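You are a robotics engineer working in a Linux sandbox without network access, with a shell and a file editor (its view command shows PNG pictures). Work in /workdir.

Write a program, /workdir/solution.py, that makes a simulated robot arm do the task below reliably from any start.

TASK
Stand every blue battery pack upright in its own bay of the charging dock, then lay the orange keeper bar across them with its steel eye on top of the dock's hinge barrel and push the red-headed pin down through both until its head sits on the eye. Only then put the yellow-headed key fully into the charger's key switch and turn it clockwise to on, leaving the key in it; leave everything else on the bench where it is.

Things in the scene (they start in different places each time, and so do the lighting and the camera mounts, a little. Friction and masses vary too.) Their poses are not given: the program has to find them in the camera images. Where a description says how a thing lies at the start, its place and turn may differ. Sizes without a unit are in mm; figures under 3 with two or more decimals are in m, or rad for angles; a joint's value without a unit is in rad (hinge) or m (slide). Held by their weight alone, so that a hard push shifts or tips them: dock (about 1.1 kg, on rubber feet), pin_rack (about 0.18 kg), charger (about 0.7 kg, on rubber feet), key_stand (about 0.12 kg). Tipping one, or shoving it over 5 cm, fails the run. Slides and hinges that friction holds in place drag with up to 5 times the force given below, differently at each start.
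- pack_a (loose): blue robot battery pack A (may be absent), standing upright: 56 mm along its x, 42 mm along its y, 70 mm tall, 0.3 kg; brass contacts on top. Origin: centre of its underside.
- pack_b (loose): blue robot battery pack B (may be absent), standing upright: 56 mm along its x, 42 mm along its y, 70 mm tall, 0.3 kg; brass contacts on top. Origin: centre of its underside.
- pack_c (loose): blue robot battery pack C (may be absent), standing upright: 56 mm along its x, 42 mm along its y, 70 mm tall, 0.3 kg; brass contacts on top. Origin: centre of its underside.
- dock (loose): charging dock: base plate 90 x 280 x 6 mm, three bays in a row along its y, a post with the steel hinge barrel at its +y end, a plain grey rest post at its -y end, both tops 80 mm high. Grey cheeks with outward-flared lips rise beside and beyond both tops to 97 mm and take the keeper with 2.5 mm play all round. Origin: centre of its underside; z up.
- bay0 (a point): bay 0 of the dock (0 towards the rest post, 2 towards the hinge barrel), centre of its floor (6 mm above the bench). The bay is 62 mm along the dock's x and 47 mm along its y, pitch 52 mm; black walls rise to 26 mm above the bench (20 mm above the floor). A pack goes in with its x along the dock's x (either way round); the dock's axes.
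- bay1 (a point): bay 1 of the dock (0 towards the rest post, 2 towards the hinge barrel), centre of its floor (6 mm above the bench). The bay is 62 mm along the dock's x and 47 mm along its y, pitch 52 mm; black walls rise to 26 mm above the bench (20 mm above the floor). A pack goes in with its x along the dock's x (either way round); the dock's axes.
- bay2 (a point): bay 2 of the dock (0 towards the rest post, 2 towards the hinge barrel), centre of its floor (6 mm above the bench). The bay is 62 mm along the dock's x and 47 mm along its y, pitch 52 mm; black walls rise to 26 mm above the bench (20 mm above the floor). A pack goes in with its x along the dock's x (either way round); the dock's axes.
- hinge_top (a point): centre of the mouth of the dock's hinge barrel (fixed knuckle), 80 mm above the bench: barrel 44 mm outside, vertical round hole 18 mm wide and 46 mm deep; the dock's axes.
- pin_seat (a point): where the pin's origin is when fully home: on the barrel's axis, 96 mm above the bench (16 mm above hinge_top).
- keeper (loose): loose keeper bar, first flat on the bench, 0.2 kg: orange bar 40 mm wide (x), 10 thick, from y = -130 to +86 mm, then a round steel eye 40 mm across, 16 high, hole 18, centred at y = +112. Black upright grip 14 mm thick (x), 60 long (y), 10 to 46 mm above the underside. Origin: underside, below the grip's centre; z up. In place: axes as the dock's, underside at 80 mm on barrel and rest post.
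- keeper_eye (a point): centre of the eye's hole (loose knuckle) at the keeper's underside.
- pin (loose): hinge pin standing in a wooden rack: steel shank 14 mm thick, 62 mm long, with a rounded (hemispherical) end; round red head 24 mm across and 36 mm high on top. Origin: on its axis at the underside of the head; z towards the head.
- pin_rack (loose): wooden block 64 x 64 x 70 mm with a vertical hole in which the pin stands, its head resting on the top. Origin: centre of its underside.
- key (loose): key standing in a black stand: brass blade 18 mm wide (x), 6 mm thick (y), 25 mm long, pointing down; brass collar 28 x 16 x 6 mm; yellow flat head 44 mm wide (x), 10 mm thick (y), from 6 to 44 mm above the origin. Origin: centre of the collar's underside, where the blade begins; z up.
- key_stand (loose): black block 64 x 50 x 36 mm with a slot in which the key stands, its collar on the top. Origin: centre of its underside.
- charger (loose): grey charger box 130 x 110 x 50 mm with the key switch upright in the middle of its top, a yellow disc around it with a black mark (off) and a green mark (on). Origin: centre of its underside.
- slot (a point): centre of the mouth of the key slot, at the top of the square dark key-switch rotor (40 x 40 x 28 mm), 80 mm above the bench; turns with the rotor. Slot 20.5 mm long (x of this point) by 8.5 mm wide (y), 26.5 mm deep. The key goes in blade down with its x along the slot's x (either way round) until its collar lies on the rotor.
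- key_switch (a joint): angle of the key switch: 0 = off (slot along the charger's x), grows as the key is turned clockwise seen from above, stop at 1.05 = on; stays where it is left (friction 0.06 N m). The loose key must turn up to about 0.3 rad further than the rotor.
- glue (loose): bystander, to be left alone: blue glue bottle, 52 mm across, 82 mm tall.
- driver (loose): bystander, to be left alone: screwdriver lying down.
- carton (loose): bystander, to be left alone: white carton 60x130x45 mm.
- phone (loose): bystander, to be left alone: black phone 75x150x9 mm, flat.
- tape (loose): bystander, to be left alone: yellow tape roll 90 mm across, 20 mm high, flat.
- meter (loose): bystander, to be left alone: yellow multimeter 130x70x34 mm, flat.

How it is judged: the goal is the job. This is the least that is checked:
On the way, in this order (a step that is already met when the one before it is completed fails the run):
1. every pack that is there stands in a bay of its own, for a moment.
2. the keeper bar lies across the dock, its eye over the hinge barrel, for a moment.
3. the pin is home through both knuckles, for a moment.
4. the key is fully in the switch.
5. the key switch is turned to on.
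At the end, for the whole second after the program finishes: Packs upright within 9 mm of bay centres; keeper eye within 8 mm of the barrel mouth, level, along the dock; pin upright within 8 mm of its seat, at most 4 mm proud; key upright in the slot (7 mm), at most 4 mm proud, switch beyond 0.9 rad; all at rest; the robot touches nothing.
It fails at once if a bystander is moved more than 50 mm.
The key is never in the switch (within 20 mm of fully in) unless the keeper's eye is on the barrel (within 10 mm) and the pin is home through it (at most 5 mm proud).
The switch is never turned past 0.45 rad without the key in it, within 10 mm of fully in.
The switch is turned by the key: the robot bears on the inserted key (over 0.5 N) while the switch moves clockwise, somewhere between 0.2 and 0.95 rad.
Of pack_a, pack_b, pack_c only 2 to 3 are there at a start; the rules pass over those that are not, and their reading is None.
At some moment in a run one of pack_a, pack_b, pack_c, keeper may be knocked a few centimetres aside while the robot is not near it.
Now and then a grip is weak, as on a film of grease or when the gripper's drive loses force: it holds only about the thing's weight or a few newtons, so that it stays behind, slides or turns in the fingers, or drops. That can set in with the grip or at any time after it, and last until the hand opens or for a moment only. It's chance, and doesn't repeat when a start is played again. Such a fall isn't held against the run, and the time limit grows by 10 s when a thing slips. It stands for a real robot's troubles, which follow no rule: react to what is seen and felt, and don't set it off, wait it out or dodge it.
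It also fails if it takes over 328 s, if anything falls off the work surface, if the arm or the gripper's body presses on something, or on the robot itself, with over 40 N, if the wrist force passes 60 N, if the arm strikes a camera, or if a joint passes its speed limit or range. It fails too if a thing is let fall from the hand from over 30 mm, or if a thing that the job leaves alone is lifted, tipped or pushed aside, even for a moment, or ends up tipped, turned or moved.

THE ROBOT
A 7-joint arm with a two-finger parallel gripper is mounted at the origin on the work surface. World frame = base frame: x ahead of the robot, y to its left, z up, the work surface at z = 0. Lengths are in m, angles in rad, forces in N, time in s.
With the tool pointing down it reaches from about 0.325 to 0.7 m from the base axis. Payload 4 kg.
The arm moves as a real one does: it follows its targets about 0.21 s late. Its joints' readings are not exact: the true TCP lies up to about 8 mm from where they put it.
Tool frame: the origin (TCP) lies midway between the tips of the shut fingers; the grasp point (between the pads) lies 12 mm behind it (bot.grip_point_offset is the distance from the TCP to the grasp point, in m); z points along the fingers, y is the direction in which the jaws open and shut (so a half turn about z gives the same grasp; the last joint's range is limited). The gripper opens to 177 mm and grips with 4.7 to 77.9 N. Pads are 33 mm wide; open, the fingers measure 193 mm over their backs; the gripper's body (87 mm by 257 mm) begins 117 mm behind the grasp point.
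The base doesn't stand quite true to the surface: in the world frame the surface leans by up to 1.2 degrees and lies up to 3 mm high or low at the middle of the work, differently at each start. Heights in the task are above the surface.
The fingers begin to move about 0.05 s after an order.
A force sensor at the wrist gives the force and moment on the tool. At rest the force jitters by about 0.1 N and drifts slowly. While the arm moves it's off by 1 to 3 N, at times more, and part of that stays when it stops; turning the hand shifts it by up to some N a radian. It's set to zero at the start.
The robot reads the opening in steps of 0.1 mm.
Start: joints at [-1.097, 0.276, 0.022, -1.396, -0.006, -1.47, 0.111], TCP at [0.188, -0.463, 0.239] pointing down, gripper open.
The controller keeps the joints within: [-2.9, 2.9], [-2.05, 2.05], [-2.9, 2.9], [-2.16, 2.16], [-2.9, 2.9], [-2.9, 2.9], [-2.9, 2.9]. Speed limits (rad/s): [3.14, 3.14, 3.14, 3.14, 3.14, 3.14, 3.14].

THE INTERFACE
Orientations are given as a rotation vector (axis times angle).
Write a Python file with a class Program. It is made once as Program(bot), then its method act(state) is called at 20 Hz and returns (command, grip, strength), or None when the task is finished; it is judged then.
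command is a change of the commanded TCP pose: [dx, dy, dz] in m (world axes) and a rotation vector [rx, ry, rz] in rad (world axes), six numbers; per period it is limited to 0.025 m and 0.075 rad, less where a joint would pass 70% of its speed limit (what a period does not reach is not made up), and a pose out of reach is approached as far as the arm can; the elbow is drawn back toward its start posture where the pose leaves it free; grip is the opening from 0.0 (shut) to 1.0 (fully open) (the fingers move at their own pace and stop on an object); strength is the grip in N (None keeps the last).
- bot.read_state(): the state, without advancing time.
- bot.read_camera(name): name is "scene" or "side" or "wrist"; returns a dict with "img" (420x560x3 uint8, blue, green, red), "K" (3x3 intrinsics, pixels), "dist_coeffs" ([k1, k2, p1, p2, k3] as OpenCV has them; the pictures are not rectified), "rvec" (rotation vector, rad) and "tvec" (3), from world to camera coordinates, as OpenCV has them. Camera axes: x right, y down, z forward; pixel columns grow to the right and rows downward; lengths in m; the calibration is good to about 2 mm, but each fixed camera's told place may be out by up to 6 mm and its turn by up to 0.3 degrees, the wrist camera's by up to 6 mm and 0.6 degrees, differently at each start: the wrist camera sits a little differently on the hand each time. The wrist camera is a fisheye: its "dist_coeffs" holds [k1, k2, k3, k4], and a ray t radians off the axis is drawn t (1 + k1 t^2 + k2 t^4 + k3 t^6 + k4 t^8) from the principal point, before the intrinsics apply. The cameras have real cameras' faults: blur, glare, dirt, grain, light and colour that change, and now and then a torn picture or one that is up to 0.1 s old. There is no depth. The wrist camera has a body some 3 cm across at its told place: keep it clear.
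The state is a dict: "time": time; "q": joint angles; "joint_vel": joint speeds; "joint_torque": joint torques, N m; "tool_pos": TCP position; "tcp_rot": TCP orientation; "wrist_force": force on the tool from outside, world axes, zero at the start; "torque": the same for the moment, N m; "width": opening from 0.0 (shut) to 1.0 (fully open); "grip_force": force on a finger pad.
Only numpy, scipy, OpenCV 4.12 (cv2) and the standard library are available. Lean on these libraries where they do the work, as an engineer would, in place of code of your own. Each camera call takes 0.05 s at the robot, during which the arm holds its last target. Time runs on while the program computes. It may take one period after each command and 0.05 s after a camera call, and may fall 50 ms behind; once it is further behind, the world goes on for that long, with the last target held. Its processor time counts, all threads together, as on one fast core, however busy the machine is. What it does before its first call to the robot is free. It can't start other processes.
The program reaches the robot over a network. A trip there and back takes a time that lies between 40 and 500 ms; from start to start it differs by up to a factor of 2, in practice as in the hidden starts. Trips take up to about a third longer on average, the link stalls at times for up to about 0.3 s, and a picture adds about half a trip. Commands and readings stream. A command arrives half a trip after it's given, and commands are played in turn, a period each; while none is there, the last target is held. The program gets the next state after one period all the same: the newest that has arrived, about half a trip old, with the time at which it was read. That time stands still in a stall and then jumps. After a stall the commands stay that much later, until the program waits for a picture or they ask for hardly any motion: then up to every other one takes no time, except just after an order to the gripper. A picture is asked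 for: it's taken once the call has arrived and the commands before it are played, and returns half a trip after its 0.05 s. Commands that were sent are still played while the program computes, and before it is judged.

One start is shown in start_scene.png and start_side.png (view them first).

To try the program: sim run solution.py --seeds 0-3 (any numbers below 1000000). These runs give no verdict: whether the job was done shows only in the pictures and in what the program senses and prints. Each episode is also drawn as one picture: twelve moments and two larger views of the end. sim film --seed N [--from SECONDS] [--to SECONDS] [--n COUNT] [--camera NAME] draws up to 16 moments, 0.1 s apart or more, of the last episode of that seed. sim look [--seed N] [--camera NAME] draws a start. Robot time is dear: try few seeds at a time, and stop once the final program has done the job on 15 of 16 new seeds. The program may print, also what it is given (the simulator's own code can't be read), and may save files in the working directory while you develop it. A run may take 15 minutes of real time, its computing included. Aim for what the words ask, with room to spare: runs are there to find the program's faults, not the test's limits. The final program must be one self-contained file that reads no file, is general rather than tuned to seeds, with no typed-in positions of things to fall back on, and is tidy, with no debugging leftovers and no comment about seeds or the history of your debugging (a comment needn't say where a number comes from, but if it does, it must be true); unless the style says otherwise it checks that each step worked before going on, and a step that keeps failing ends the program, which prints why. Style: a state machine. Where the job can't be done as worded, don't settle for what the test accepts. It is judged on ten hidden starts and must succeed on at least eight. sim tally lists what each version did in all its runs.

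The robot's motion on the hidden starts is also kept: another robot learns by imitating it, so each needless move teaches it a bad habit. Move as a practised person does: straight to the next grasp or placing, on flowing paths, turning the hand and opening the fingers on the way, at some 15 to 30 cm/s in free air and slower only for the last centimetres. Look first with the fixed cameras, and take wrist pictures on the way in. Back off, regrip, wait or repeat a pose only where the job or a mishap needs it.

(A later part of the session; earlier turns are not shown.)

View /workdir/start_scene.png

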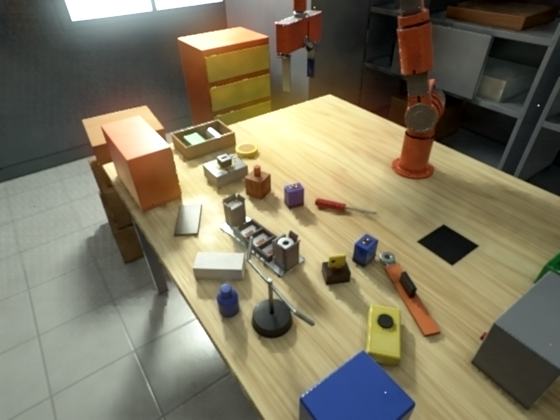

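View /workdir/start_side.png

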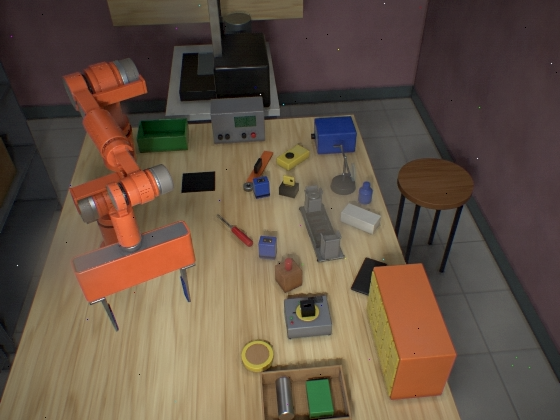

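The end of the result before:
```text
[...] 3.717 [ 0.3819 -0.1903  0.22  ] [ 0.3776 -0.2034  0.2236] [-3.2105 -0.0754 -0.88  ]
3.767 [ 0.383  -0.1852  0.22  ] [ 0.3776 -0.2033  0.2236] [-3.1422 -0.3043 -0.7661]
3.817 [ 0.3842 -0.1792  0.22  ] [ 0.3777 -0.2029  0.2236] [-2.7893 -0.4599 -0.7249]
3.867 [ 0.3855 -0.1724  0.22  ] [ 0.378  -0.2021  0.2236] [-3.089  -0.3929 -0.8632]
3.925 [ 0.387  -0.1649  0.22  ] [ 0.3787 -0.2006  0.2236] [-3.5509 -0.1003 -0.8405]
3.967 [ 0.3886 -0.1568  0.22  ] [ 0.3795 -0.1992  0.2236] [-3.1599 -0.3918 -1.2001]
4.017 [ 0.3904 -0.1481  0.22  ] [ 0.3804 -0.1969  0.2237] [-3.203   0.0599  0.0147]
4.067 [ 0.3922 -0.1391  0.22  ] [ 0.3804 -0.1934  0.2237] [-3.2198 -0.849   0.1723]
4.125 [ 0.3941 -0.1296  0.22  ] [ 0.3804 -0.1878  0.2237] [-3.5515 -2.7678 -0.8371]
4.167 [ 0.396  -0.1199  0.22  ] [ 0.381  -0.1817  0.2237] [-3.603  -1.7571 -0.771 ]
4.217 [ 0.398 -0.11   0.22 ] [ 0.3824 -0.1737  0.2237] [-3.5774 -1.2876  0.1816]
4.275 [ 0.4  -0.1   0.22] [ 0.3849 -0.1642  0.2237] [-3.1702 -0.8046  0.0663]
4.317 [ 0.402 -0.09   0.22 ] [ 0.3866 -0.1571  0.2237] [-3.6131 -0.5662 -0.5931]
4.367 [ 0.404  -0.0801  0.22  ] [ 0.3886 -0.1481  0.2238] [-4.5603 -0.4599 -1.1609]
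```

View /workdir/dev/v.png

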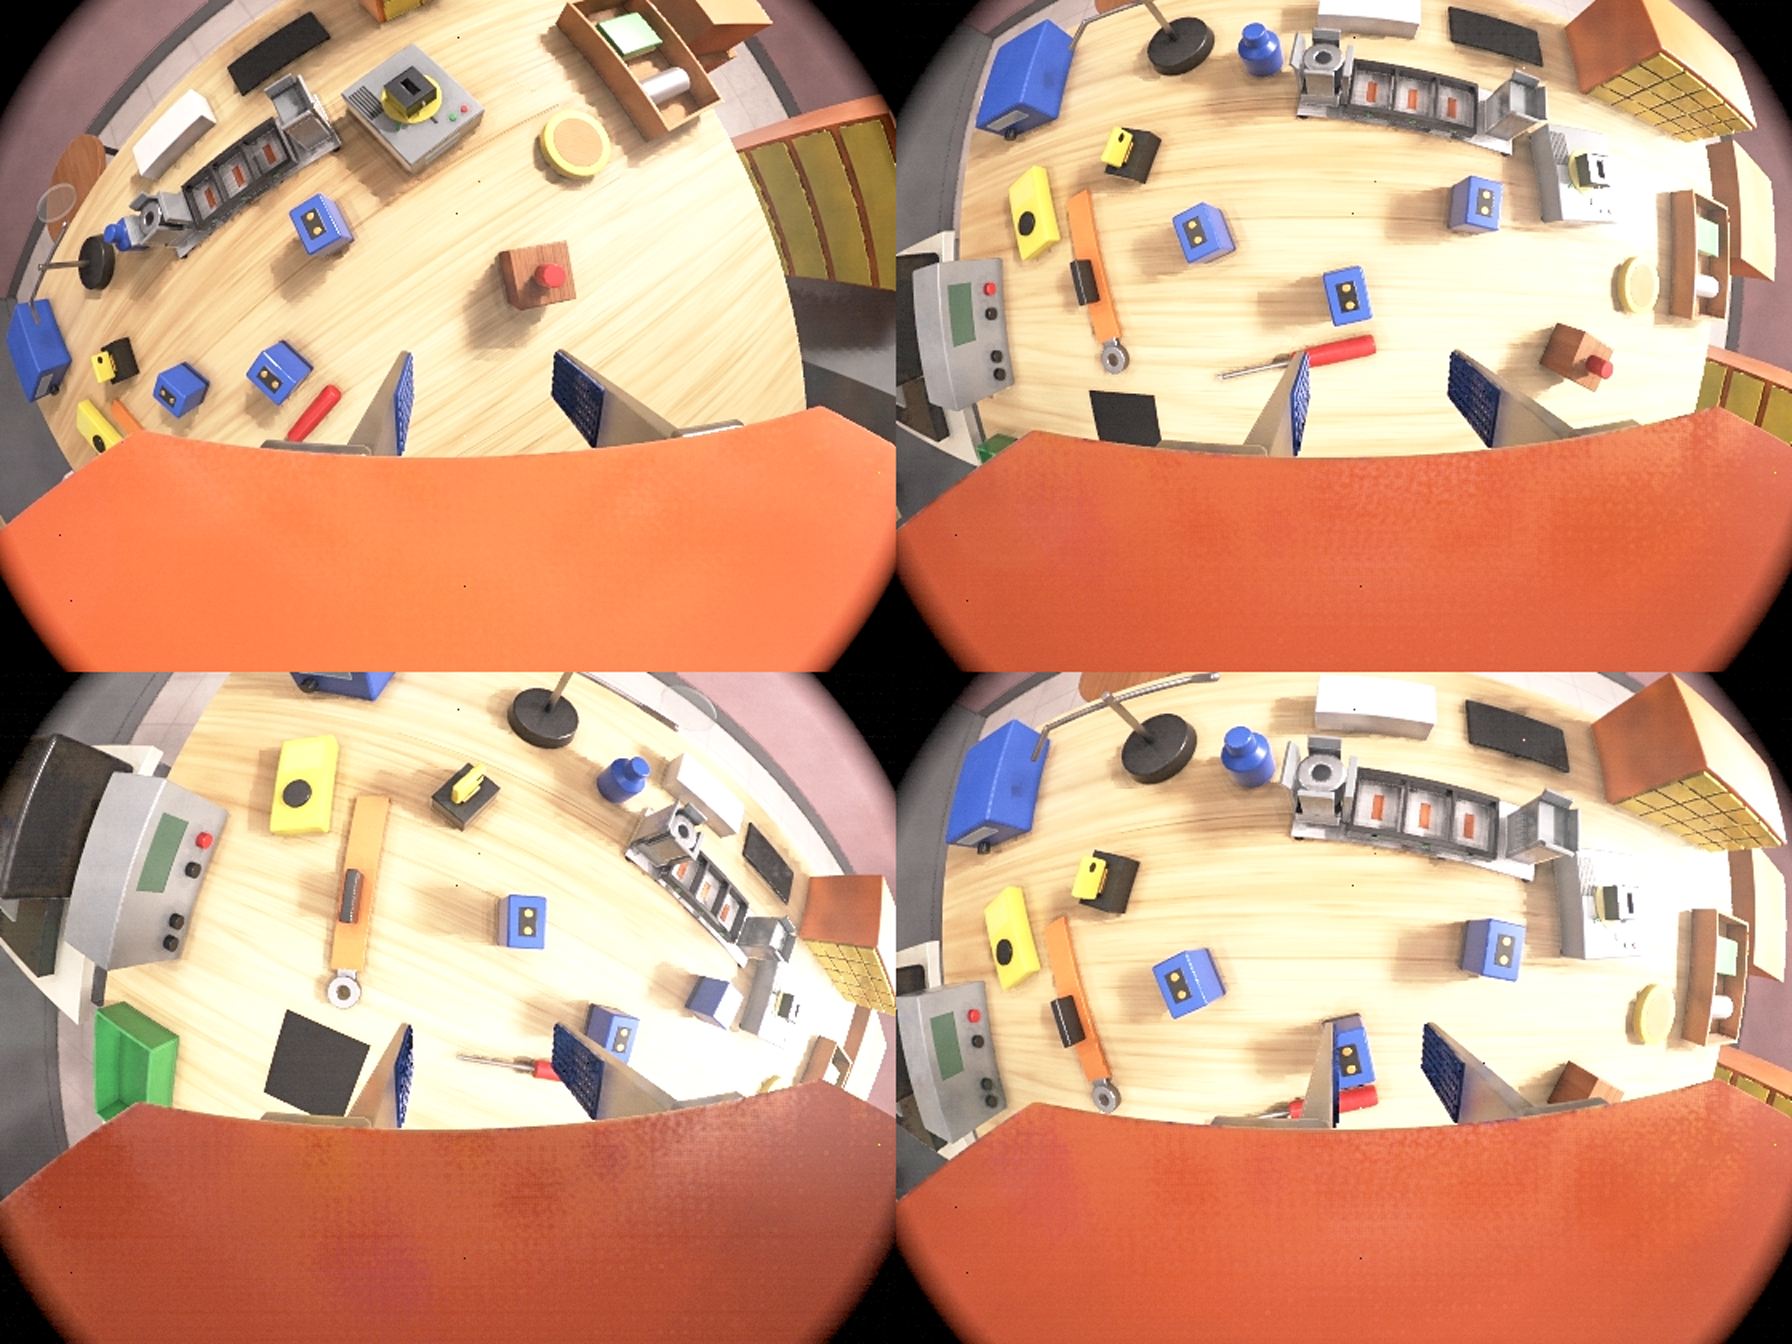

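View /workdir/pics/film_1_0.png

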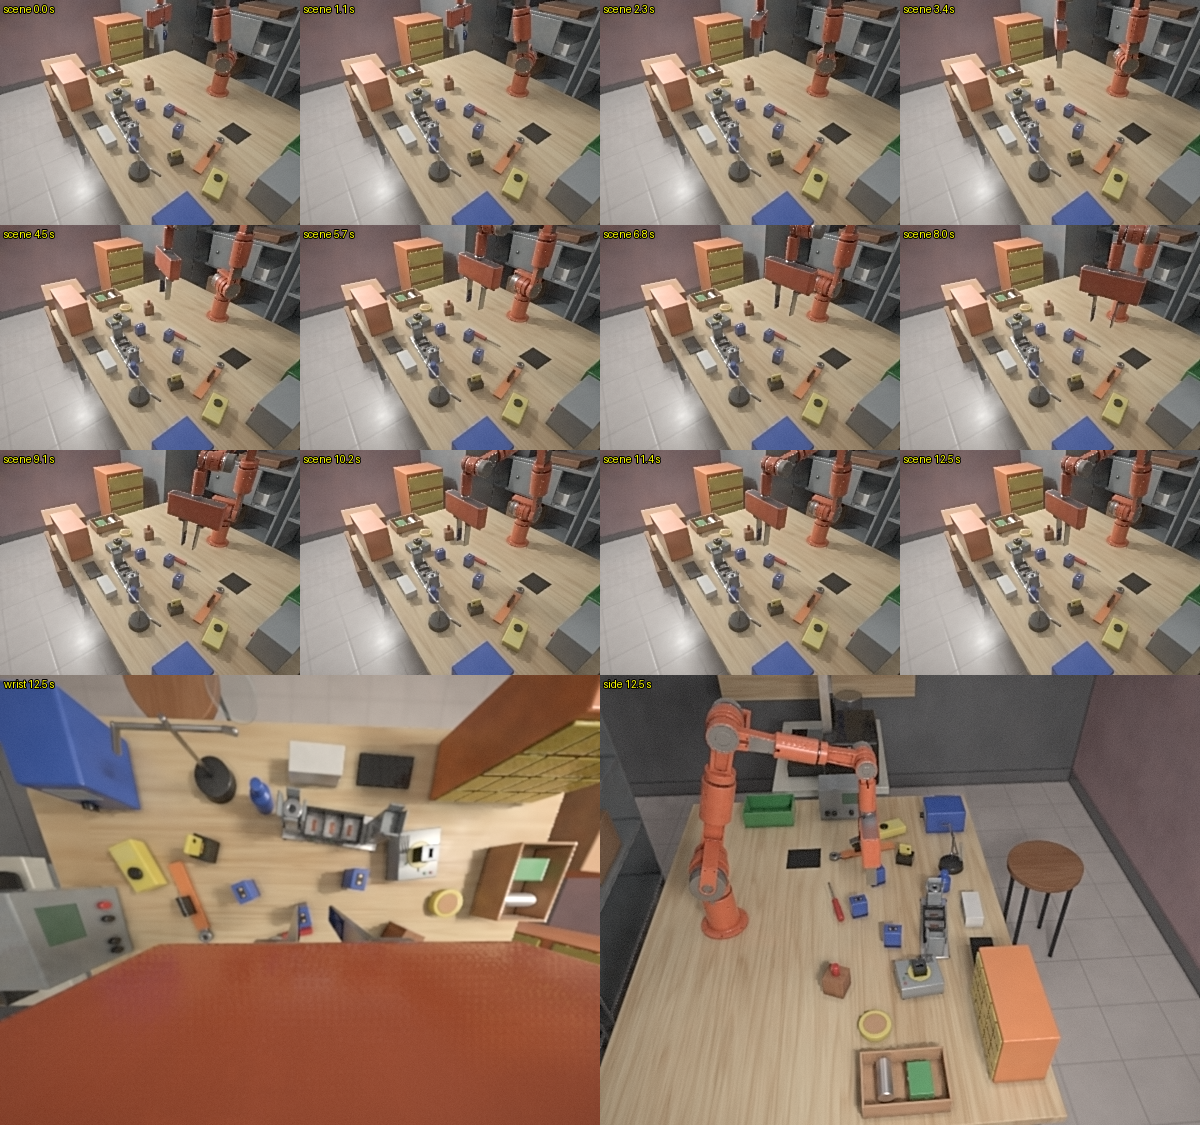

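```bash
cd /workdir; cat > dev/lib.py <<'EOF'
import pickle,sys,cv2,glob,numpy as np
from scipy.spatial.transform import Rotation as Rot
np.set_printoptions(precision=4, suppress=True, linewidth=200)
def proj(c,P,fish):
    R=Rot.from_rotvec(c['rvec']).as_matrix(); X=P@R.T+c['tvec']; K=c['K']; k=c['dist_coeffs']
    if fish:
        r=np.hypot(X[...,0],X[...,1]); t=np.arctan2(r,X[...,2]); s=t*(1+k[0]*t**2+k[1]*t**4+k[2]*t**6+k[3]*t**8)/np.maximum(r,1e-9)
        x,y=X[...,0]*s,X[...,1]*s
    else:
        x,y=X[...,0]/X[...,2],X[...,1]/X[...,2]; r2=x*x+y*y; s=1+k[0]*r2+k[1]*r2**2+k[4]*r2**3; x,y=x*s,y*s
    return np.stack([K[0,0]*x+K[0,2],K[1,1]*y+K[1,2]],-1)
def top(n,c,z,x0=0.2,x1=0.95,y0=-.6,y1=.6,res=0.0015):
    X,Y=np.meshgrid(np.arange(x1,x0,-res),np.arange(y1,y0,-res),indexing='ij')
    uv=proj(c,np.stack([X,Y,X*0+z],-1),n=='wrist').astype(np.float32)
    im=cv2.remap(c['img'],uv[...,0],uv[...,1],cv2.INTER_CUBIC)
    for x in np.arange(np.ceil(x0*10),x1*10)/10:
        for y in np.arange(np.ceil(y0*10),y1*10)/10:
            p=(int((y1-y)/res),int((x1-x)/res)); cv2.drawMarker(im,p,(0,0,255),0,5); cv2.putText(im,'%d,%d'%(round(x*10),round(y*10)),p,0,.3,(0,0,0))
    return im
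EOF
cat > dev/t.py <<'EOF'
from lib import *
d=pickle.load(open(glob.glob('data/probe_*')[0],'rb')); P=d['pics']
cv2.imwrite('v.png',np.vstack([np.hstack([top(*P[0][:2],0.0),top(*P[1][:2],0.0)]),np.hstack([top(*P[6][:2],0.0),top(*P[6][:2],0.07)])]))
for s in d['log'][60::3]: print(round(s['time'],3),s['cp'],(s['tool_pos']-s['cp'])*1000,s['wrist_force'],s['torque'],round(s['width'],3))
EOF
cd dev; python3 t.py
```

View /workdir/dev/v.png

```text
4.417 [ 0.4059 -0.0704  0.22  ] [-15.319  -68.5068   3.8246] [-4.748  -0.3406 -0.4588] [-0.0038  0.1222  0.0219] 0.5
4.567 [ 0.4114 -0.0432  0.22  ] [-14.7394 -66.7725   3.8988] [-3.4821 -0.7663 -1.226 ] [-0.0232  0.1386  0.0196] 0.5
4.717 [ 0.4158 -0.0208  0.22  ] [-12.9011 -58.3145   3.9452] [-4.8202 -1.9789 -0.4718] [-0.0325  0.1428  0.032 ] 0.5
4.867 [ 0.4189 -0.0056  0.22  ] [ -9.2182 -44.1384   3.8589] [-4.2582 -1.9557 -0.706 ] [-0.0211  0.154   0.0369] 0.5
5.017 [0.42 0.   0.22] [ -6.8902 -26.2364   3.8616] [-4.4933 -1.7699 -0.443 ] [0.0161 0.1783 0.0426] 0.5
5.167 [0.42 0.   0.22] [ -4.3975 -11.3087   3.5294] [-5.614  -3.0816 -1.1573] [-0.0366  0.1735  0.0482] 0.5
5.325 [0.42 0.   0.22] [-2.217  -3.8159  3.5821] [-5.0979 -1.6578 -1.3322] [-0.0189  0.1739  0.0472] 0.5
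5.467 [0.42 0.   0.22] [-2.1149 -3.0908  3.5525] [-5.2142 -2.0613 -0.6014] [-0.0422  0.1714  0.0421] 0.5
5.617 [0.42 0.   0.22] [-2.1134 -3.1537  3.5753] [-5.2743 -2.0644 -0.5459] [-0.0464  0.1762  0.0409] 0.5
6.017 [0.42   0.0056 0.22  ] [-2.1172 -9.1063  3.6756] [-5.1126 -2.0086 -0.7146] [-0.0433  0.1688  0.0361] 0.5
6.167 [0.42   0.0208 0.22  ] [ -2.1316 -23.9345   3.6867] [-5.2199 -2.3364 -0.5228] [-0.0634  0.1698  0.0371] 0.5
6.317 [0.42   0.0432 0.22  ] [ -2.0941 -42.4413   3.6928] [-5.6988 -2.546  -0.1373] [-0.0522  0.1742  0.0423] 0.5
6.475 [0.42   0.0704 0.22  ] [ -3.1025 -58.4636   3.6838] [-5.7231 -2.8139 -0.4838] [-0.1058  0.1793  0.0423] 0.5
6.617 [0.42 0.1  0.22] [ -3.3656 -66.0657   3.6453] [-5.6509 -2.2846 -0.5604] [-0.0758  0.1765  0.044 ] 0.5
6.775 [0.42   0.1296 0.22  ] [ -3.0314 -66.4384   3.5245] [-5.8662 -2.8809 -0.7861] [-0.0526  0.1895  0.048 ] 0.5
6.925 [0.42   0.1568 0.22  ] [ -2.4367 -64.2314   3.5369] [-6.3952 -2.7144  0.3034] [-0.0871  0.1664  0.047 ] 0.5
7.075 [0.42   0.1792 0.22  ] [ -2.8549 -55.5974   3.5317] [-5.5529 -3.3126  0.2484] [-0.0873  0.179   0.058 ] 0.5
7.217 [0.42   0.1944 0.22  ] [ -2.7254 -42.8825   3.5162] [-5.9252 -2.7683 -0.7042] [-0.0916  0.1826  0.0575] 0.5
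7.367 [0.42 0.2  0.22] [ -2.4997 -26.9847   3.5545] [-5.4059 -3.2193 -0.3723] [-0.0725  0.1991  0.0622] 0.5
7.517 [0.42 0.2  0.22] [ -2.4753 -12.0296   3.5609] [-5.548  -3.5386 -0.678 ] [-0.0835  0.1832  0.0593] 0.5
7.667 [0.42 0.2  0.22] [-2.6166 -4.4376  3.5718] [-5.893  -3.4244 -0.9908] [-0.0736  0.1882  0.0545] 0.5
7.825 [0.42 0.2  0.22] [-2.164  -3.5352  3.6597] [-5.666  -3.6731 -0.8191] [-0.1038  0.1915  0.061 ] 0.5
7.967 [0.42 0.2  0.22] [-1.7126 -3.8826  3.7622] [-5.7803 -3.9001 -0.667 ] [-0.1018  0.1947  0.0593] 0.5
8.375 [0.4222 0.1944 0.2186] [-4.3505  2.3839  5.068 ] [-5.8246 -4.0349 -0.5968] [-0.1061  0.1973  0.0553] 0.5
8.517 [0.4283 0.1792 0.2148] [-10.4202  17.1829   8.7442] [-6.0462 -3.5157 -0.4382] [-0.0809  0.2067  0.0525] 0.413
8.667 [0.4373 0.1568 0.2092] [-17.8048  34.2197  13.4117] [-6.2293 -4.1604 -1.128 ] [-0.0963  0.2292  0.0671] 0.307
8.817 [0.4482 0.1296 0.2024] [-22.074   50.6703  18.1911] [-5.9557 -2.6475 -0.9672] [-0.0326  0.2018  0.0589] 0.3
8.967 [0.46  0.1   0.195] [-26.1755  59.9171  19.9484] [-6.388  -4.3286  0.397 ] [-0.0656  0.206   0.0568] 0.3
9.125 [0.4718 0.0704 0.1876] [-27.3551  62.1097  20.1319] [-5.5055 -3.2089  0.1518] [-0.0616  0.203   0.0511] 0.3
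9.275 [0.4827 0.0432 0.1808] [-27.4279  60.3405  19.11  ] [-5.333  -3.0245 -0.054 ] [-0.0722  0.1763  0.05  ] 0.3
9.425 [0.4917 0.0208 0.1752] [-26.517   53.1707  16.3132] [-5.7175 -2.3957  0.641 ] [-0.0795  0.212   0.0489] 0.3
9.567 [0.4978 0.0056 0.1714] [-21.2822  42.9015  14.3754] [-4.8647 -2.9876 -0.4743] [-0.0729  0.1728  0.05  ] 0.3
9.717 [0.5  0.   0.17] [-13.8929  24.9806  10.6858] [-5.8336 -2.7738 -1.2785] [-0.0674  0.1602  0.0414] 0.3
9.867 [0.5  0.   0.17] [-7.5948  9.7305  6.8973] [-5.4731 -2.5056 -0.9479] [-0.0753  0.1629  0.0393] 0.3
10.017 [0.5  0.   0.17] [-3.9043  0.6691  4.579 ] [-5.5742 -1.9664 -1.3105] [-0.0831  0.1693  0.0455] 0.3
10.167 [0.5  0.   0.17] [-2.6202 -1.9162  3.9055] [-5.0426 -1.6427 -0.6014] [-0.0455  0.155   0.0375] 0.3
10.317 [0.5  0.   0.17] [-2.3222 -2.1012  3.7562] [-5.0665 -2.3938 -0.5845] [-0.0659  0.1704  0.0407] 0.3
```

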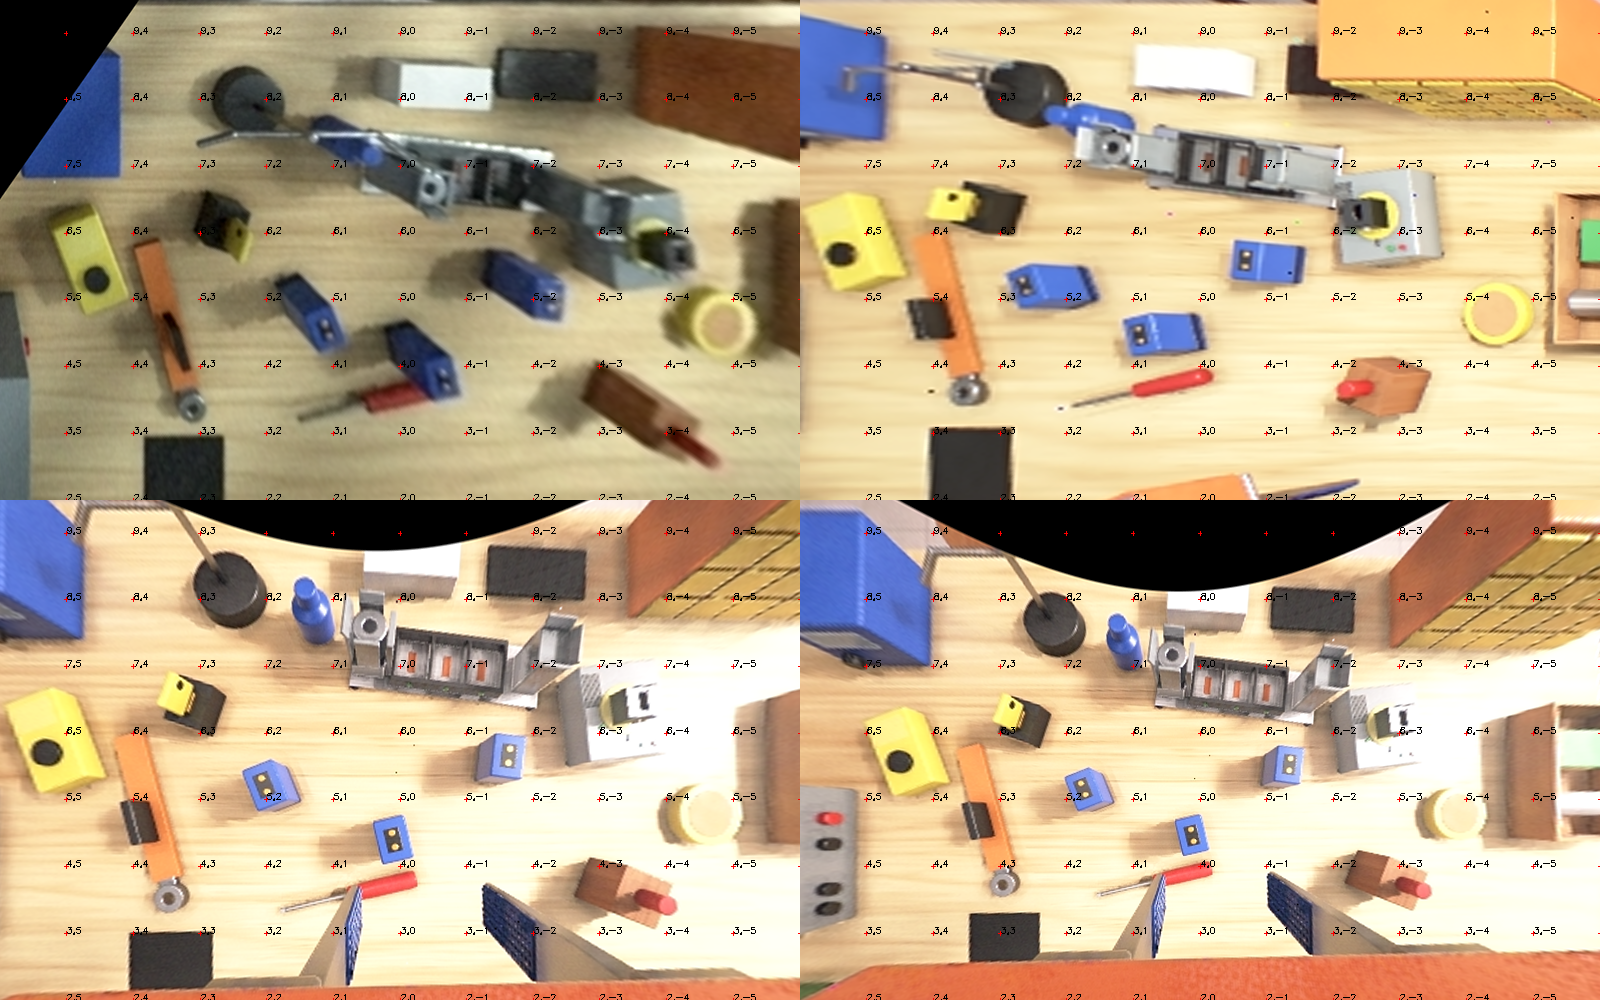

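```bash
cd /workdir/dev; cat > fk.py <<'EOF'
from lib import *
from scipy.optimize import least_squares
import itertools
L=[s for f in glob.glob('data/probe_*') for s in pickle.load(open(f,'rb'))['log'][::3]]
Q=np.array([s['q'] for s in L]); P=np.array([s['tool_pos'] for s in L]); R=Rot.from_rotvec([s['tcp_rot'] for s in L])
def fk(Q,sg,x):
    Rr=Rot.identity(len(Q)); p=np.zeros((len(Q),3))
    offs=[[0,0,0],[x[4],0,x[0]],[0,0,0],[x[5],0,x[1]],[x[6],0,0],[0,0,x[2]],[x[7],0,x[3]]]
    for i in range(7):
        p=p+Rr.apply(offs[i]); ax=np.array([0,0,1.] if i%2==0 else [0,1.,0])*sg[i]
        Rr=Rr*Rot.from_rotvec(Q[:,i:i+1]*ax)
    return p,Rr
for sg in itertools.product([1,-1],repeat=6):
    sg=(1,)+sg
    p,Rr=fk(Q,sg,np.zeros(8)); D=Rr.inv()*R; e=(D*D.mean().inv()).magnitude().mean()
    if e<0.01:
        r=least_squares(lambda x:(fk(Q,sg,np.r_[x,0,0,0,0])[0]-P).ravel(),np.ones(4)*.3); print(sg,e,D.mean().as_rotvec(),r.x,np.std(r.fun))
        r=least_squares(lambda x:(fk(Q,sg,x)[0]-P).ravel(),np.ones(8)*.3); print(r.x,np.std(r.fun))
EOF
python3 fk.py
```

```text
(1, 1, 1, -1, 1, -1, 1) 9.336768335336119e-16 [0.     0.     3.1416] [-2.0617  0.4914  0.379  -1.8641] 0.027533696558497134
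[-0.6431  0.3409  0.3632 -0.5571  0.2456  0.0195 -0.0373  0.2293] 0.014645179371617079
(1, -1, 1, 1, 1, 1, 1) 0.004593384080631335 [0.0021 0.0017 3.1416] [ 2.7799 -0.4729 -0.3803  2.1625] 0.03355949752115011
[ 0.9544 -0.3054  0.3396  0.4486  0.2635 -0.1339  0.0956 -0.6243] 0.014916242140646033
```

```bash
cd /workdir/dev; cat > fk.py <<'EOF'
from lib import *
L=[s for f in glob.glob('data/*.pkl') for s in pickle.load(open(f,'rb'))['log'][::3]]
Q=np.array([s['q'] for s in L]); P=np.array([s['tool_pos'] for s in L]); R=Rot.from_rotvec([s['tcp_rot'] for s in L])
sg=(1,1,1,-1,1,-1,1)
Rr=Rot.identity(len(Q)); A=[Rr.as_matrix()]
for i in range(7):
    ax=np.array([0,0,1.] if i%2==0 else [0,1.,0])*sg[i]
    Rr=Rr*Rot.from_rotvec(Q[:,i:i+1]*ax); A.append(Rr.as_matrix())
A=np.concatenate(A,2).reshape(-1,24)
x=np.linalg.lstsq(A,P.ravel(),rcond=1e-9)[0]; print(x.reshape(8,3),np.std(A@x-P.ravel()))
EOF
python3 fk.py
```

```text
[[ 0.      0.      0.1169]
 [-0.      0.0328  0.1169]
 [ 0.      0.0328  0.2243]
 [-0.     -0.0329  0.2243]
 [-0.     -0.0329  0.1877]
 [ 0.     -0.0263  0.1876]
 [-0.     -0.0263  0.1944]
 [ 0.      0.      0.1944]] 4.225249868088174e-16
```

```bash
cd /workdir; cat > dev/probe2.py <<'EOF'
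import numpy as np, cv2, pickle, time, os
from scipy.spatial.transform import Rotation as Rot
np.set_printoptions(precision=4, suppress=True, linewidth=200)
def RZ(a): return Rot.from_rotvec([0,0,a])*Rot.from_rotvec([np.pi,0,0])
class Program:
    def __init__(s, bot):
        s.bot=bot; s.log=[]; s.pics=[]
        s.g=s.run()
    def act(s, st):
        s.st=st; s.log.append(dict(st, cp=getattr(s,'p',np.zeros(3)).copy()))
        try: return next(s.g)
        except StopIteration:
            pickle.dump(dict(log=s.log,pics=s.pics),open('/workdir/dev/data/close0.pkl','wb'))
            return None
    def pic(s,n,k=1):
        for i in range(k):
            c=s.bot.read_camera(n); st=s.bot.read_state()
            s.pics.append((n,c,st))
    def move(s,p,a,g,v=0.2):
        p=np.array(p); R=RZ(a); p0=s.p.copy(); rv=(R*s.R.inv()).as_rotvec(); u0=0
        n=int(max(np.linalg.norm(p-p0)/v,np.linalg.norm(rv)/.8,0.6)*20)
        for i in range(1,n+1):
            u=i/n; u=u*u*(3-2*u)
            s.p=p0+(p-p0)*u
            yield np.r_[(p-p0)*(u-u0), rv*(u-u0)], g, 20
            u0=u
        s.R=R
    def wait(s,n,g):
        for i in range(n): yield np.zeros(6), g, 20
    def run(s):
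        s.pic('scene',2); s.pic('side',2); s.pic('wrist',2)
        s.p=np.array(s.st['tool_pos']); s.R=Rot.from_rotvec(s.st['tcp_rot'])
        for p,a,g,k in [((0.28,-0.28,0.13),0,1,1),((0.36,-0.28,0.05),0,1,1),((0.36,-0.28,0.14),0,1,0),((0.56,-0.27,0.12),0,0,1),((0.62,-0.30,0.12),1.45,1,0),((0.62,-0.30,0.05),1.45,1,1),((0.62,-0.30,0.13),1.45,1,0),
                    ((0.675,-0.2,0.13),1.45,1,0),((0.675,-0.2,0.06),1.45,1,1),((0.69,-0.06,0.04),1.45,1,1),((0.695,0.0,0.04),1.45,1,1),((0.69,-0.06,0.13),1.45,.4,1),((0.6,-0.02,0.13),0,.2,0),((0.6,0.03,0.03),0,.2,1),((0.6,0.03,0.13),0,.3,0),
                    ((0.57,0.28,0.1),0,.3,1),((0.49,0.36,0.1),.2,.6,0),((0.45,0.355,0.03),.2,.6,1),((0.45,0.355,0.1),.2,.6,0),((0.36,0.18,0.1),.2,0,0),((0.36,0.18,0.02),.2,0,1)]:
            yield from s.move(p,a,g)
            if k:
                yield from s.wait(10,g); s.pic('wrist',3); print(len(s.pics),s.st['q'],s.st['tool_pos']-s.p,s.st['wrist_force'])
        f0=s.st['wrist_force'][2]
        for i in range(120):
            d=np.array([0,0,-0.0003]); s.p=s.p+d
            yield np.r_[d,0,0,0],0,20
            if s.st['wrist_force'][2]-f0>8: break
        yield from s.wait(20,0)
        s.pic('scene');s.pic('side');s.pic('wrist')
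        yield from s.move(s.p+[0,0,.03],.2,0)
        yield from s.wait(10,0)
EOF
time sim run dev/probe2.py --seeds 0; cd dev; python3 - <<'EOF'
from lib import *
d=pickle.load(open('data/close0.pkl','rb'))
for s in d['log'][-75:]: print(round(s['time'],3),s['cp'],s['tool_pos'],s['wrist_force'],s['width'],s['grip_force'])
EOF
```

```text
seed 0: ran (41.68 s)
  peaks (forces smoothed over 0.04 s; joint_speed as a share of its limit): {'wrist_N': 20.38, 'joint_speed': 0.37}
  printed:
    9 [-0.7949  0.0883  0.141  -1.9146 -0.0099 -1.1311 -0.6452] [-0.0023 -0.0033  0.0041] [-5.324  -2.1676 -0.6718]
    12 [-0.6518  0.3026  0.118  -1.8846 -0.0392 -0.9462 -0.5119] [-0.0025 -0.0031  0.0047] [-5.3355 -2.391  -0.793 ]
    15 [-0.466   0.5653  0.1603 -1.2657 -0.0863 -1.3054 -0.3027] [-0.0023 -0.0024  0.0041] [-5.0038 -1.7329 -0.7292]
    18 [-0.5341  0.765   0.3013 -1.1037 -0.2014 -1.2997 -1.7082] [-0.0004 -0.0007  0.0049] [-4.2816 -9.1431 -0.1751]
    21 [-0.3229  0.8036  0.2151 -0.9993 -0.1486 -1.3506 -1.584 ] [-0.0021 -0.0034  0.0048] [-4.0453 -8.2338 -0.523 ]
    24 [-0.11    0.7906  0.1794 -1.0844 -0.1233 -1.2732 -1.3951] [-0.002  -0.004   0.0032] [-4.5548 -8.1785 -0.7525]
    27 [-0.0137  0.7953  0.1637 -1.0729 -0.113  -1.2766 -1.3116] [-0.002  -0.0037  0.0042] [-4.1866 -8.4481 -0.5387]
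    30 [-0.0934  0.7464  0.1714 -0.9256 -0.1073 -1.4755 -1.4039] [-0.0022 -0.001   0.0015] [-4.1861 -8.4873 -0.7535]
    33 [ 0.1885  0.6359 -0.0858 -1.4168  0.0541 -1.0797  0.1003] [-0.0016 -0.0031  0.0065] [-4.9568 -1.5338 -0.745 ]
    36 [ 0.5091  0.6219  0.0544 -1.2299 -0.0405 -1.2824  0.57  ] [-0.0017 -0.0041  0.0043] [-5.0832 -1.7434 -0.7192]
    39 [ 0.7217  0.5513  0.0624 -1.5489 -0.047  -1.0337  0.6025] [-0.0014 -0.0027  0.0064] [-5.4182 -2.4154 -0.6021]
    42 [ 0.6651  0.2748 -0.0782 -2.0375  0.0216 -0.8208  0.3783] [-0.0021 -0.0022  0.0054] [-5.3272 -2.8165 -0.5923]
seed 0 drawn, picture: /workdir/pics/film_2_0.png
1 run
35.8 [0.36   0.18   0.0101] [0.3578 0.177  0.0158] [-5.7589 -2.7135 -0.1127] 0.0025704622322435177 0.20356444179924438
35.85 [0.36   0.18   0.0098] [0.3578 0.177  0.0155] [-6.0737 -2.5091 -0.0323] 0.0025704622322435177 0.20969575717572297
35.908 [0.36   0.18   0.0095] [0.3578 0.1771 0.0152] [-5.8839 -2.7205  0.0422] 0.0025704622322435177 0.2168341737868218
35.95 [0.36   0.18   0.0092] [0.3578 0.1771 0.0149] [-5.8027 -2.2664  0.2422] 0.0025704622322435177 0.2207980763694195
36.0 [0.36   0.18   0.0089] [0.3579 0.1771 0.0146] [-5.7372 -2.4756  0.4669] 0.0025704622322435177 0.2209619072118585
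36.058 [0.36   0.18   0.0086] [0.3582 0.1772 0.0143] [-5.4911 -2.3218  0.3671] 0.0025704622322435177 0.2182213855394366
36.1 [0.36   0.18   0.0083] [0.3583 0.1773 0.014 ] [-5.5333 -2.5074  0.2895] 0.0025704622322435177 0.21740442595273635
36.15 [0.36  0.18  0.008] [0.3584 0.1774 0.0137] [-5.7079 -2.3796  0.17  ] 0.0025704622322435177 0.21831584720075625
36.2 [0.36   0.18   0.0077] [0.3585 0.1774 0.0134] [-5.516  -2.4831  0.1092] 0.0025704622322435177 0.21988291493926226
36.258 [0.36   0.18   0.0074] [0.3586 0.1775 0.0131] [-5.6747 -2.3089 -0.2699] 0.0025704622322435177 0.22139509140288283
36.3 [0.36   0.18   0.0071] [0.3585 0.1774 0.0128] [-5.4496 -2.1879 -0.2426] 0.0025704622322435177 0.2221552057108056
36.35 [0.36   0.18   0.0068] [0.3584 0.1773 0.0125] [-5.9957 -2.6575 -0.1938] 0.0025704622322435177 0.2228878115988664
36.4 [0.36   0.18   0.0065] [0.3582 0.1772 0.0122] [-5.7193 -2.17   -0.3434] 0.0025704622322435177 0.22293235438155534
36.45 [0.36   0.18   0.0062] [0.3581 0.1772 0.0119] [-5.9013 -2.4206 -0.2596] 0.0025704622322435177 0.2228589327842201
36.5 [0.36   0.18   0.0059] [0.3581 0.1771 0.0116] [-5.6632 -2.223  -0.2311] 0.0025704622322435177 0.22278706167526252
36.55 [0.36   0.18   0.0056] [0.358  0.1771 0.0113] [-5.4526 -2.2931 -0.0296] 0.0025704622322435177 0.22423623019676597
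36.6 [0.36   0.18   0.0053] [0.358 0.177 0.011] [-5.654  -2.0157 -0.0608] 0.0025704622322435177 0.22532942010911938
36.65 [0.36  0.18  0.005] [0.3579 0.177  0.0107] [-5.9584 -2.3122 -0.286 ] 0.0025704622322435177 0.22387105252221318
36.7 [0.36   0.18   0.0047] [0.3579 0.177  0.0104] [-5.9305 -2.2079  0.0425] 0.0025704622322435177 0.2244182931741534
36.75 [0.36   0.18   0.0044] [0.3579 0.177  0.0101] [-6.0183 -2.2851 -0.278 ] 0.0025704622322435177 0.22646087656596592
36.8 [0.36   0.18   0.0041] [0.3579 0.177  0.0098] [-5.7388 -2.3197 -0.0027] 0.0025704622322435177 0.22438486897272014
36.858 [0.36   0.18   0.0038] [0.3578 0.1769 0.0094] [-5.7202 -2.4077  0.1485] 0.0025704622322435177 0.2257989493932655
36.9 [0.36   0.18   0.0035] [0.3578 0.1769 0.0092] [-5.3788 -2.1768  0.0513] 0.0025704622322435177 0.22597288403403581
36.95 [0.36   0.18   0.0032] [0.3578 0.1769 0.0089] [-5.3151 -1.9621  0.0962] 0.0025704622322435177 0.22532600088879917
37.008 [0.36   0.18   0.0029] [0.3578 0.1769 0.0086] [-5.2822 -2.2746 -0.2287] 0.0025704622322435177 0.2212037281128687
37.058 [0.36   0.18   0.0026] [0.3578 0.1769 0.0082] [-5.4317 -2.3714 -0.3466] 0.0025704622322435177 0.2258336350769241
37.1 [0.36   0.18   0.0023] [0.3578 0.1769 0.008 ] [-5.4515 -2.5526  0.0163] 0.0025704622322435177 0.22237941767798475
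37.15 [0.36  0.18  0.002] [0.3578 0.1769 0.0077] [-5.7338 -2.394   0.232 ] 0.0025704622322435177 0.27726686402274936
37.2 [0.36   0.18   0.0017] [0.3578 0.1769 0.0074] [-5.5994 -2.8069  1.1209] 0.0025704622322435177 0.7832018378394423
37.25 [0.36   0.18   0.0014] [0.3579 0.1769 0.0073] [-5.7426 -2.6213  2.5409] 0.0025704622322435177 1.46339325453269
37.3 [0.36   0.18   0.0011] [0.3579 0.177  0.0071] [-5.7929 -2.518   3.914 ] 0.0025704622322435177 2.2011531280693686
37.358 [0.36   0.18   0.0008] [0.3579 0.177  0.0069] [-5.6916 -2.3049  5.9718] 0.0025704622322435177 3.180924076878
37.4 [0.36   0.18   0.0005] [0.3579 0.177  0.0068] [-5.7269 -2.2008  7.4122] 0.0025704622322435177 3.9094167854636908
37.45 [0.36   0.18   0.0005] [0.3579 0.1769 0.0067] [-5.782  -2.0858  8.8727] 0.0025704622322435177 4.70290314668091
37.5 [0.36   0.18   0.0005] [0.3579 0.1769 0.0066] [-5.6889 -2.1668 10.61  ] 0.0025704622322435177 5.525418464067116
37.55 [0.36   0.18   0.0005] [0.3579 0.177  0.0065] [-6.308  -2.2111 12.5618] 0.0025704622322435177 6.533108266576164
37.608 [0.36   0.18   0.0005] [0.358  0.177  0.0064] [-6.9581 -2.3178 14.85  ] 0.0025704622322435177 7.6963759998943715
37.65 [0.36   0.18   0.0005] [0.358  0.177  0.0063] [-7.3325 -2.3652 16.5042] 0.0025704622322435177 8.383713255316252
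37.708 [0.36   0.18   0.0005] [0.3581 0.177  0.0063] [-7.6271 -2.3277 17.7304] 0.0025704622322435177 9.024401482245707
37.75 [0.36   0.18   0.0005] [0.3581 0.177  0.0062] [-7.6924 -2.5349 18.3817] 0.0025704622322435177 9.316581272238409
37.8 [0.36   0.18   0.0005] [0.3581 0.177  0.0062] [-7.9334 -2.3714 18.8268] 0.0025704622322435177 9.551802661626425
37.85 [0.36   0.18   0.0005] [0.3581 0.177  0.0062] [-7.988  -2.4889 19.2622] 0.0025704622322435177 9.70131667847454
37.9 [0.36   0.18   0.0005] [0.3581 0.177  0.0062] [-8.0868 -2.4611 19.533 ] 0.0025704622322435177 9.804124766233144
37.95 [0.36   0.18   0.0005] [0.3581 0.177  0.0062] [-7.9447 -2.354  19.6649] 0.0025704622322435177 9.876656854175963
38.0 [0.36   0.18   0.0005] [0.3581 0.177  0.0062] [-7.9295 -2.3818 19.6496] 0.0025704622322435177 9.926569041854236
38.05 [0.36   0.18   0.0005] [0.3581 0.177  0.0062] [-8.0731 -2.4749 19.7263] 0.0025704622322435177 9.970011225814233
38.1 [0.36   0.18   0.0005] [0.3581 0.177  0.0062] [-7.9651 -2.3865 19.9903] 0.0025704622322435177 10.00693858579325
38.158 [0.36   0.18   0.0005] [0.3581 0.177  0.0062] [-7.9107 -2.415  19.8123] 0.0025704622322435177 10.046189510612749
38.208 [0.36   0.18   0.0005] [0.3581 0.177  0.0062] [-7.9025 -2.3741 19.9256] 0.0025704622322435177 10.074871720571537
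38.258 [0.36   0.18   0.0005] [0.3581 0.177  0.0062] [-7.9151 -2.2489 19.9205] 0.0025704622322435177 10.100650452368427
38.308 [0.36   0.18   0.0005] [0.3581 0.177  0.0062] [-7.811  -2.3958 19.9329] 0.0025704622322435177 10.123814599210164
38.35 [0.36   0.18   0.0005] [0.3581 0.177  0.0062] [-7.7968 -2.3216 20.0987] 0.0025704622322435177 10.145693428567029
38.4 [0.36   0.18   0.0005] [0.3581 0.177  0.0062] [-7.8587 -2.4044 20.181 ] 0.0025704622322435177 10.172106182581047
39.192 [0.36   0.18   0.0011] [0.3581 0.177  0.0061] [-7.6072 -2.1195 20.2826] 0.0025704622322435177 10.310319103227812
39.242 [0.36   0.18   0.0027] [0.3581 0.177  0.0061] [-7.6291 -2.1621 20.4166] 0.0025704622322435177 10.30806006398052
39.3 [0.36   0.18   0.0052] [0.3581 0.177  0.0061] [-7.7231 -2.0617 20.3313] 0.0025704622322435177 10.308934236891218
39.342 [0.36   0.18   0.0083] [0.3581 0.177  0.0061] [-7.6092 -2.1699 20.3655] 0.0025704622322435177 10.311137972821598
39.392 [0.36   0.18   0.0118] [0.3581 0.177  0.0061] [-7.7122 -1.9968 20.322 ] 0.0025704622322435177 10.309397009186796
39.442 [0.36   0.18   0.0155] [0.3581 0.177  0.0061] [-7.5897 -2.2092 20.2951] 0.0025704622322435177 10.294163624639623
39.492 [0.36   0.18   0.0192] [0.3581 0.177  0.0062] [-7.0555 -1.745  18.9579] 0.0025704622322435177 9.790383106374065
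39.542 [0.36   0.18   0.0227] [0.3579 0.177  0.0065] [-5.7294 -1.7836 11.2659] 0.0025704622322435177 5.961123951456102
39.592 [0.36   0.18   0.0258] [0.3576 0.1768 0.0071] [-4.6566 -1.3849  1.8798] 0.0025704622322435177 1.1022275055074715
39.65 [0.36   0.18   0.0283] [0.3553 0.1756 0.0088] [-5.6317 -2.2476 -0.993 ] 0.0025704622322435177 0.20542627552664783
39.692 [0.36   0.18   0.0299] [0.3542 0.175  0.0111] [-5.089  -2.6123 -0.526 ] 0.0025704622322435177 0.2046740698801841
39.742 [0.36   0.18   0.0305] [0.354  0.1749 0.0145] [-5.9281 -3.7178 -0.5856] 0.0025704622322435177 0.16619933992544134
39.792 [0.36   0.18   0.0305] [0.3549 0.1753 0.0182] [-6.2364 -2.9734 -0.7653] 0.0025704622322435177 0.00434414023281704
39.842 [0.36   0.18   0.0305] [0.3557 0.1759 0.0219] [-5.8429 -2.5514 -0.5117] 0.0025704622322435177 0.0
39.892 [0.36   0.18   0.0305] [0.3562 0.1762 0.0252] [-5.2727 -3.2446 -0.0424] 0.0025704622322435177 0.0
39.942 [0.36   0.18   0.0305] [0.3567 0.1764 0.028 ] [-4.9982 -2.8023 -0.7412] 0.0025704622322435177 0.0
39.992 [0.36   0.18   0.0305] [0.357  0.1766 0.03  ] [-5.1263 -2.4298 -0.5786] 0.0025704622322435177 0.0
40.042 [0.36   0.18   0.0305] [0.3572 0.1766 0.0314] [-5.7404 -2.4634 -0.719 ] 0.0025704622322435177 0.0
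40.1 [0.36   0.18   0.0305] [0.3573 0.1767 0.0325] [-5.9632 -2.9377 -0.7259] 0.0025704622322435177 0.0
40.142 [0.36   0.18   0.0305] [0.3573 0.1767 0.033 ] [-5.658  -2.9167 -0.657 ] 0.0025704622322435177 0.0
40.192 [0.36   0.18   0.0305] [0.3574 0.1767 0.0333] [-5.3732 -2.7352 -0.5295] 0.0025704622322435177 0.0
40.242 [0.36   0.18   0.0305] [0.3574 0.1768 0.0336] [-5.591  -2.9282 -0.564 ] 0.0025704622322435177 0.0

real	1m39.230s
user	0m0.063s
sys	0m0.019s
```

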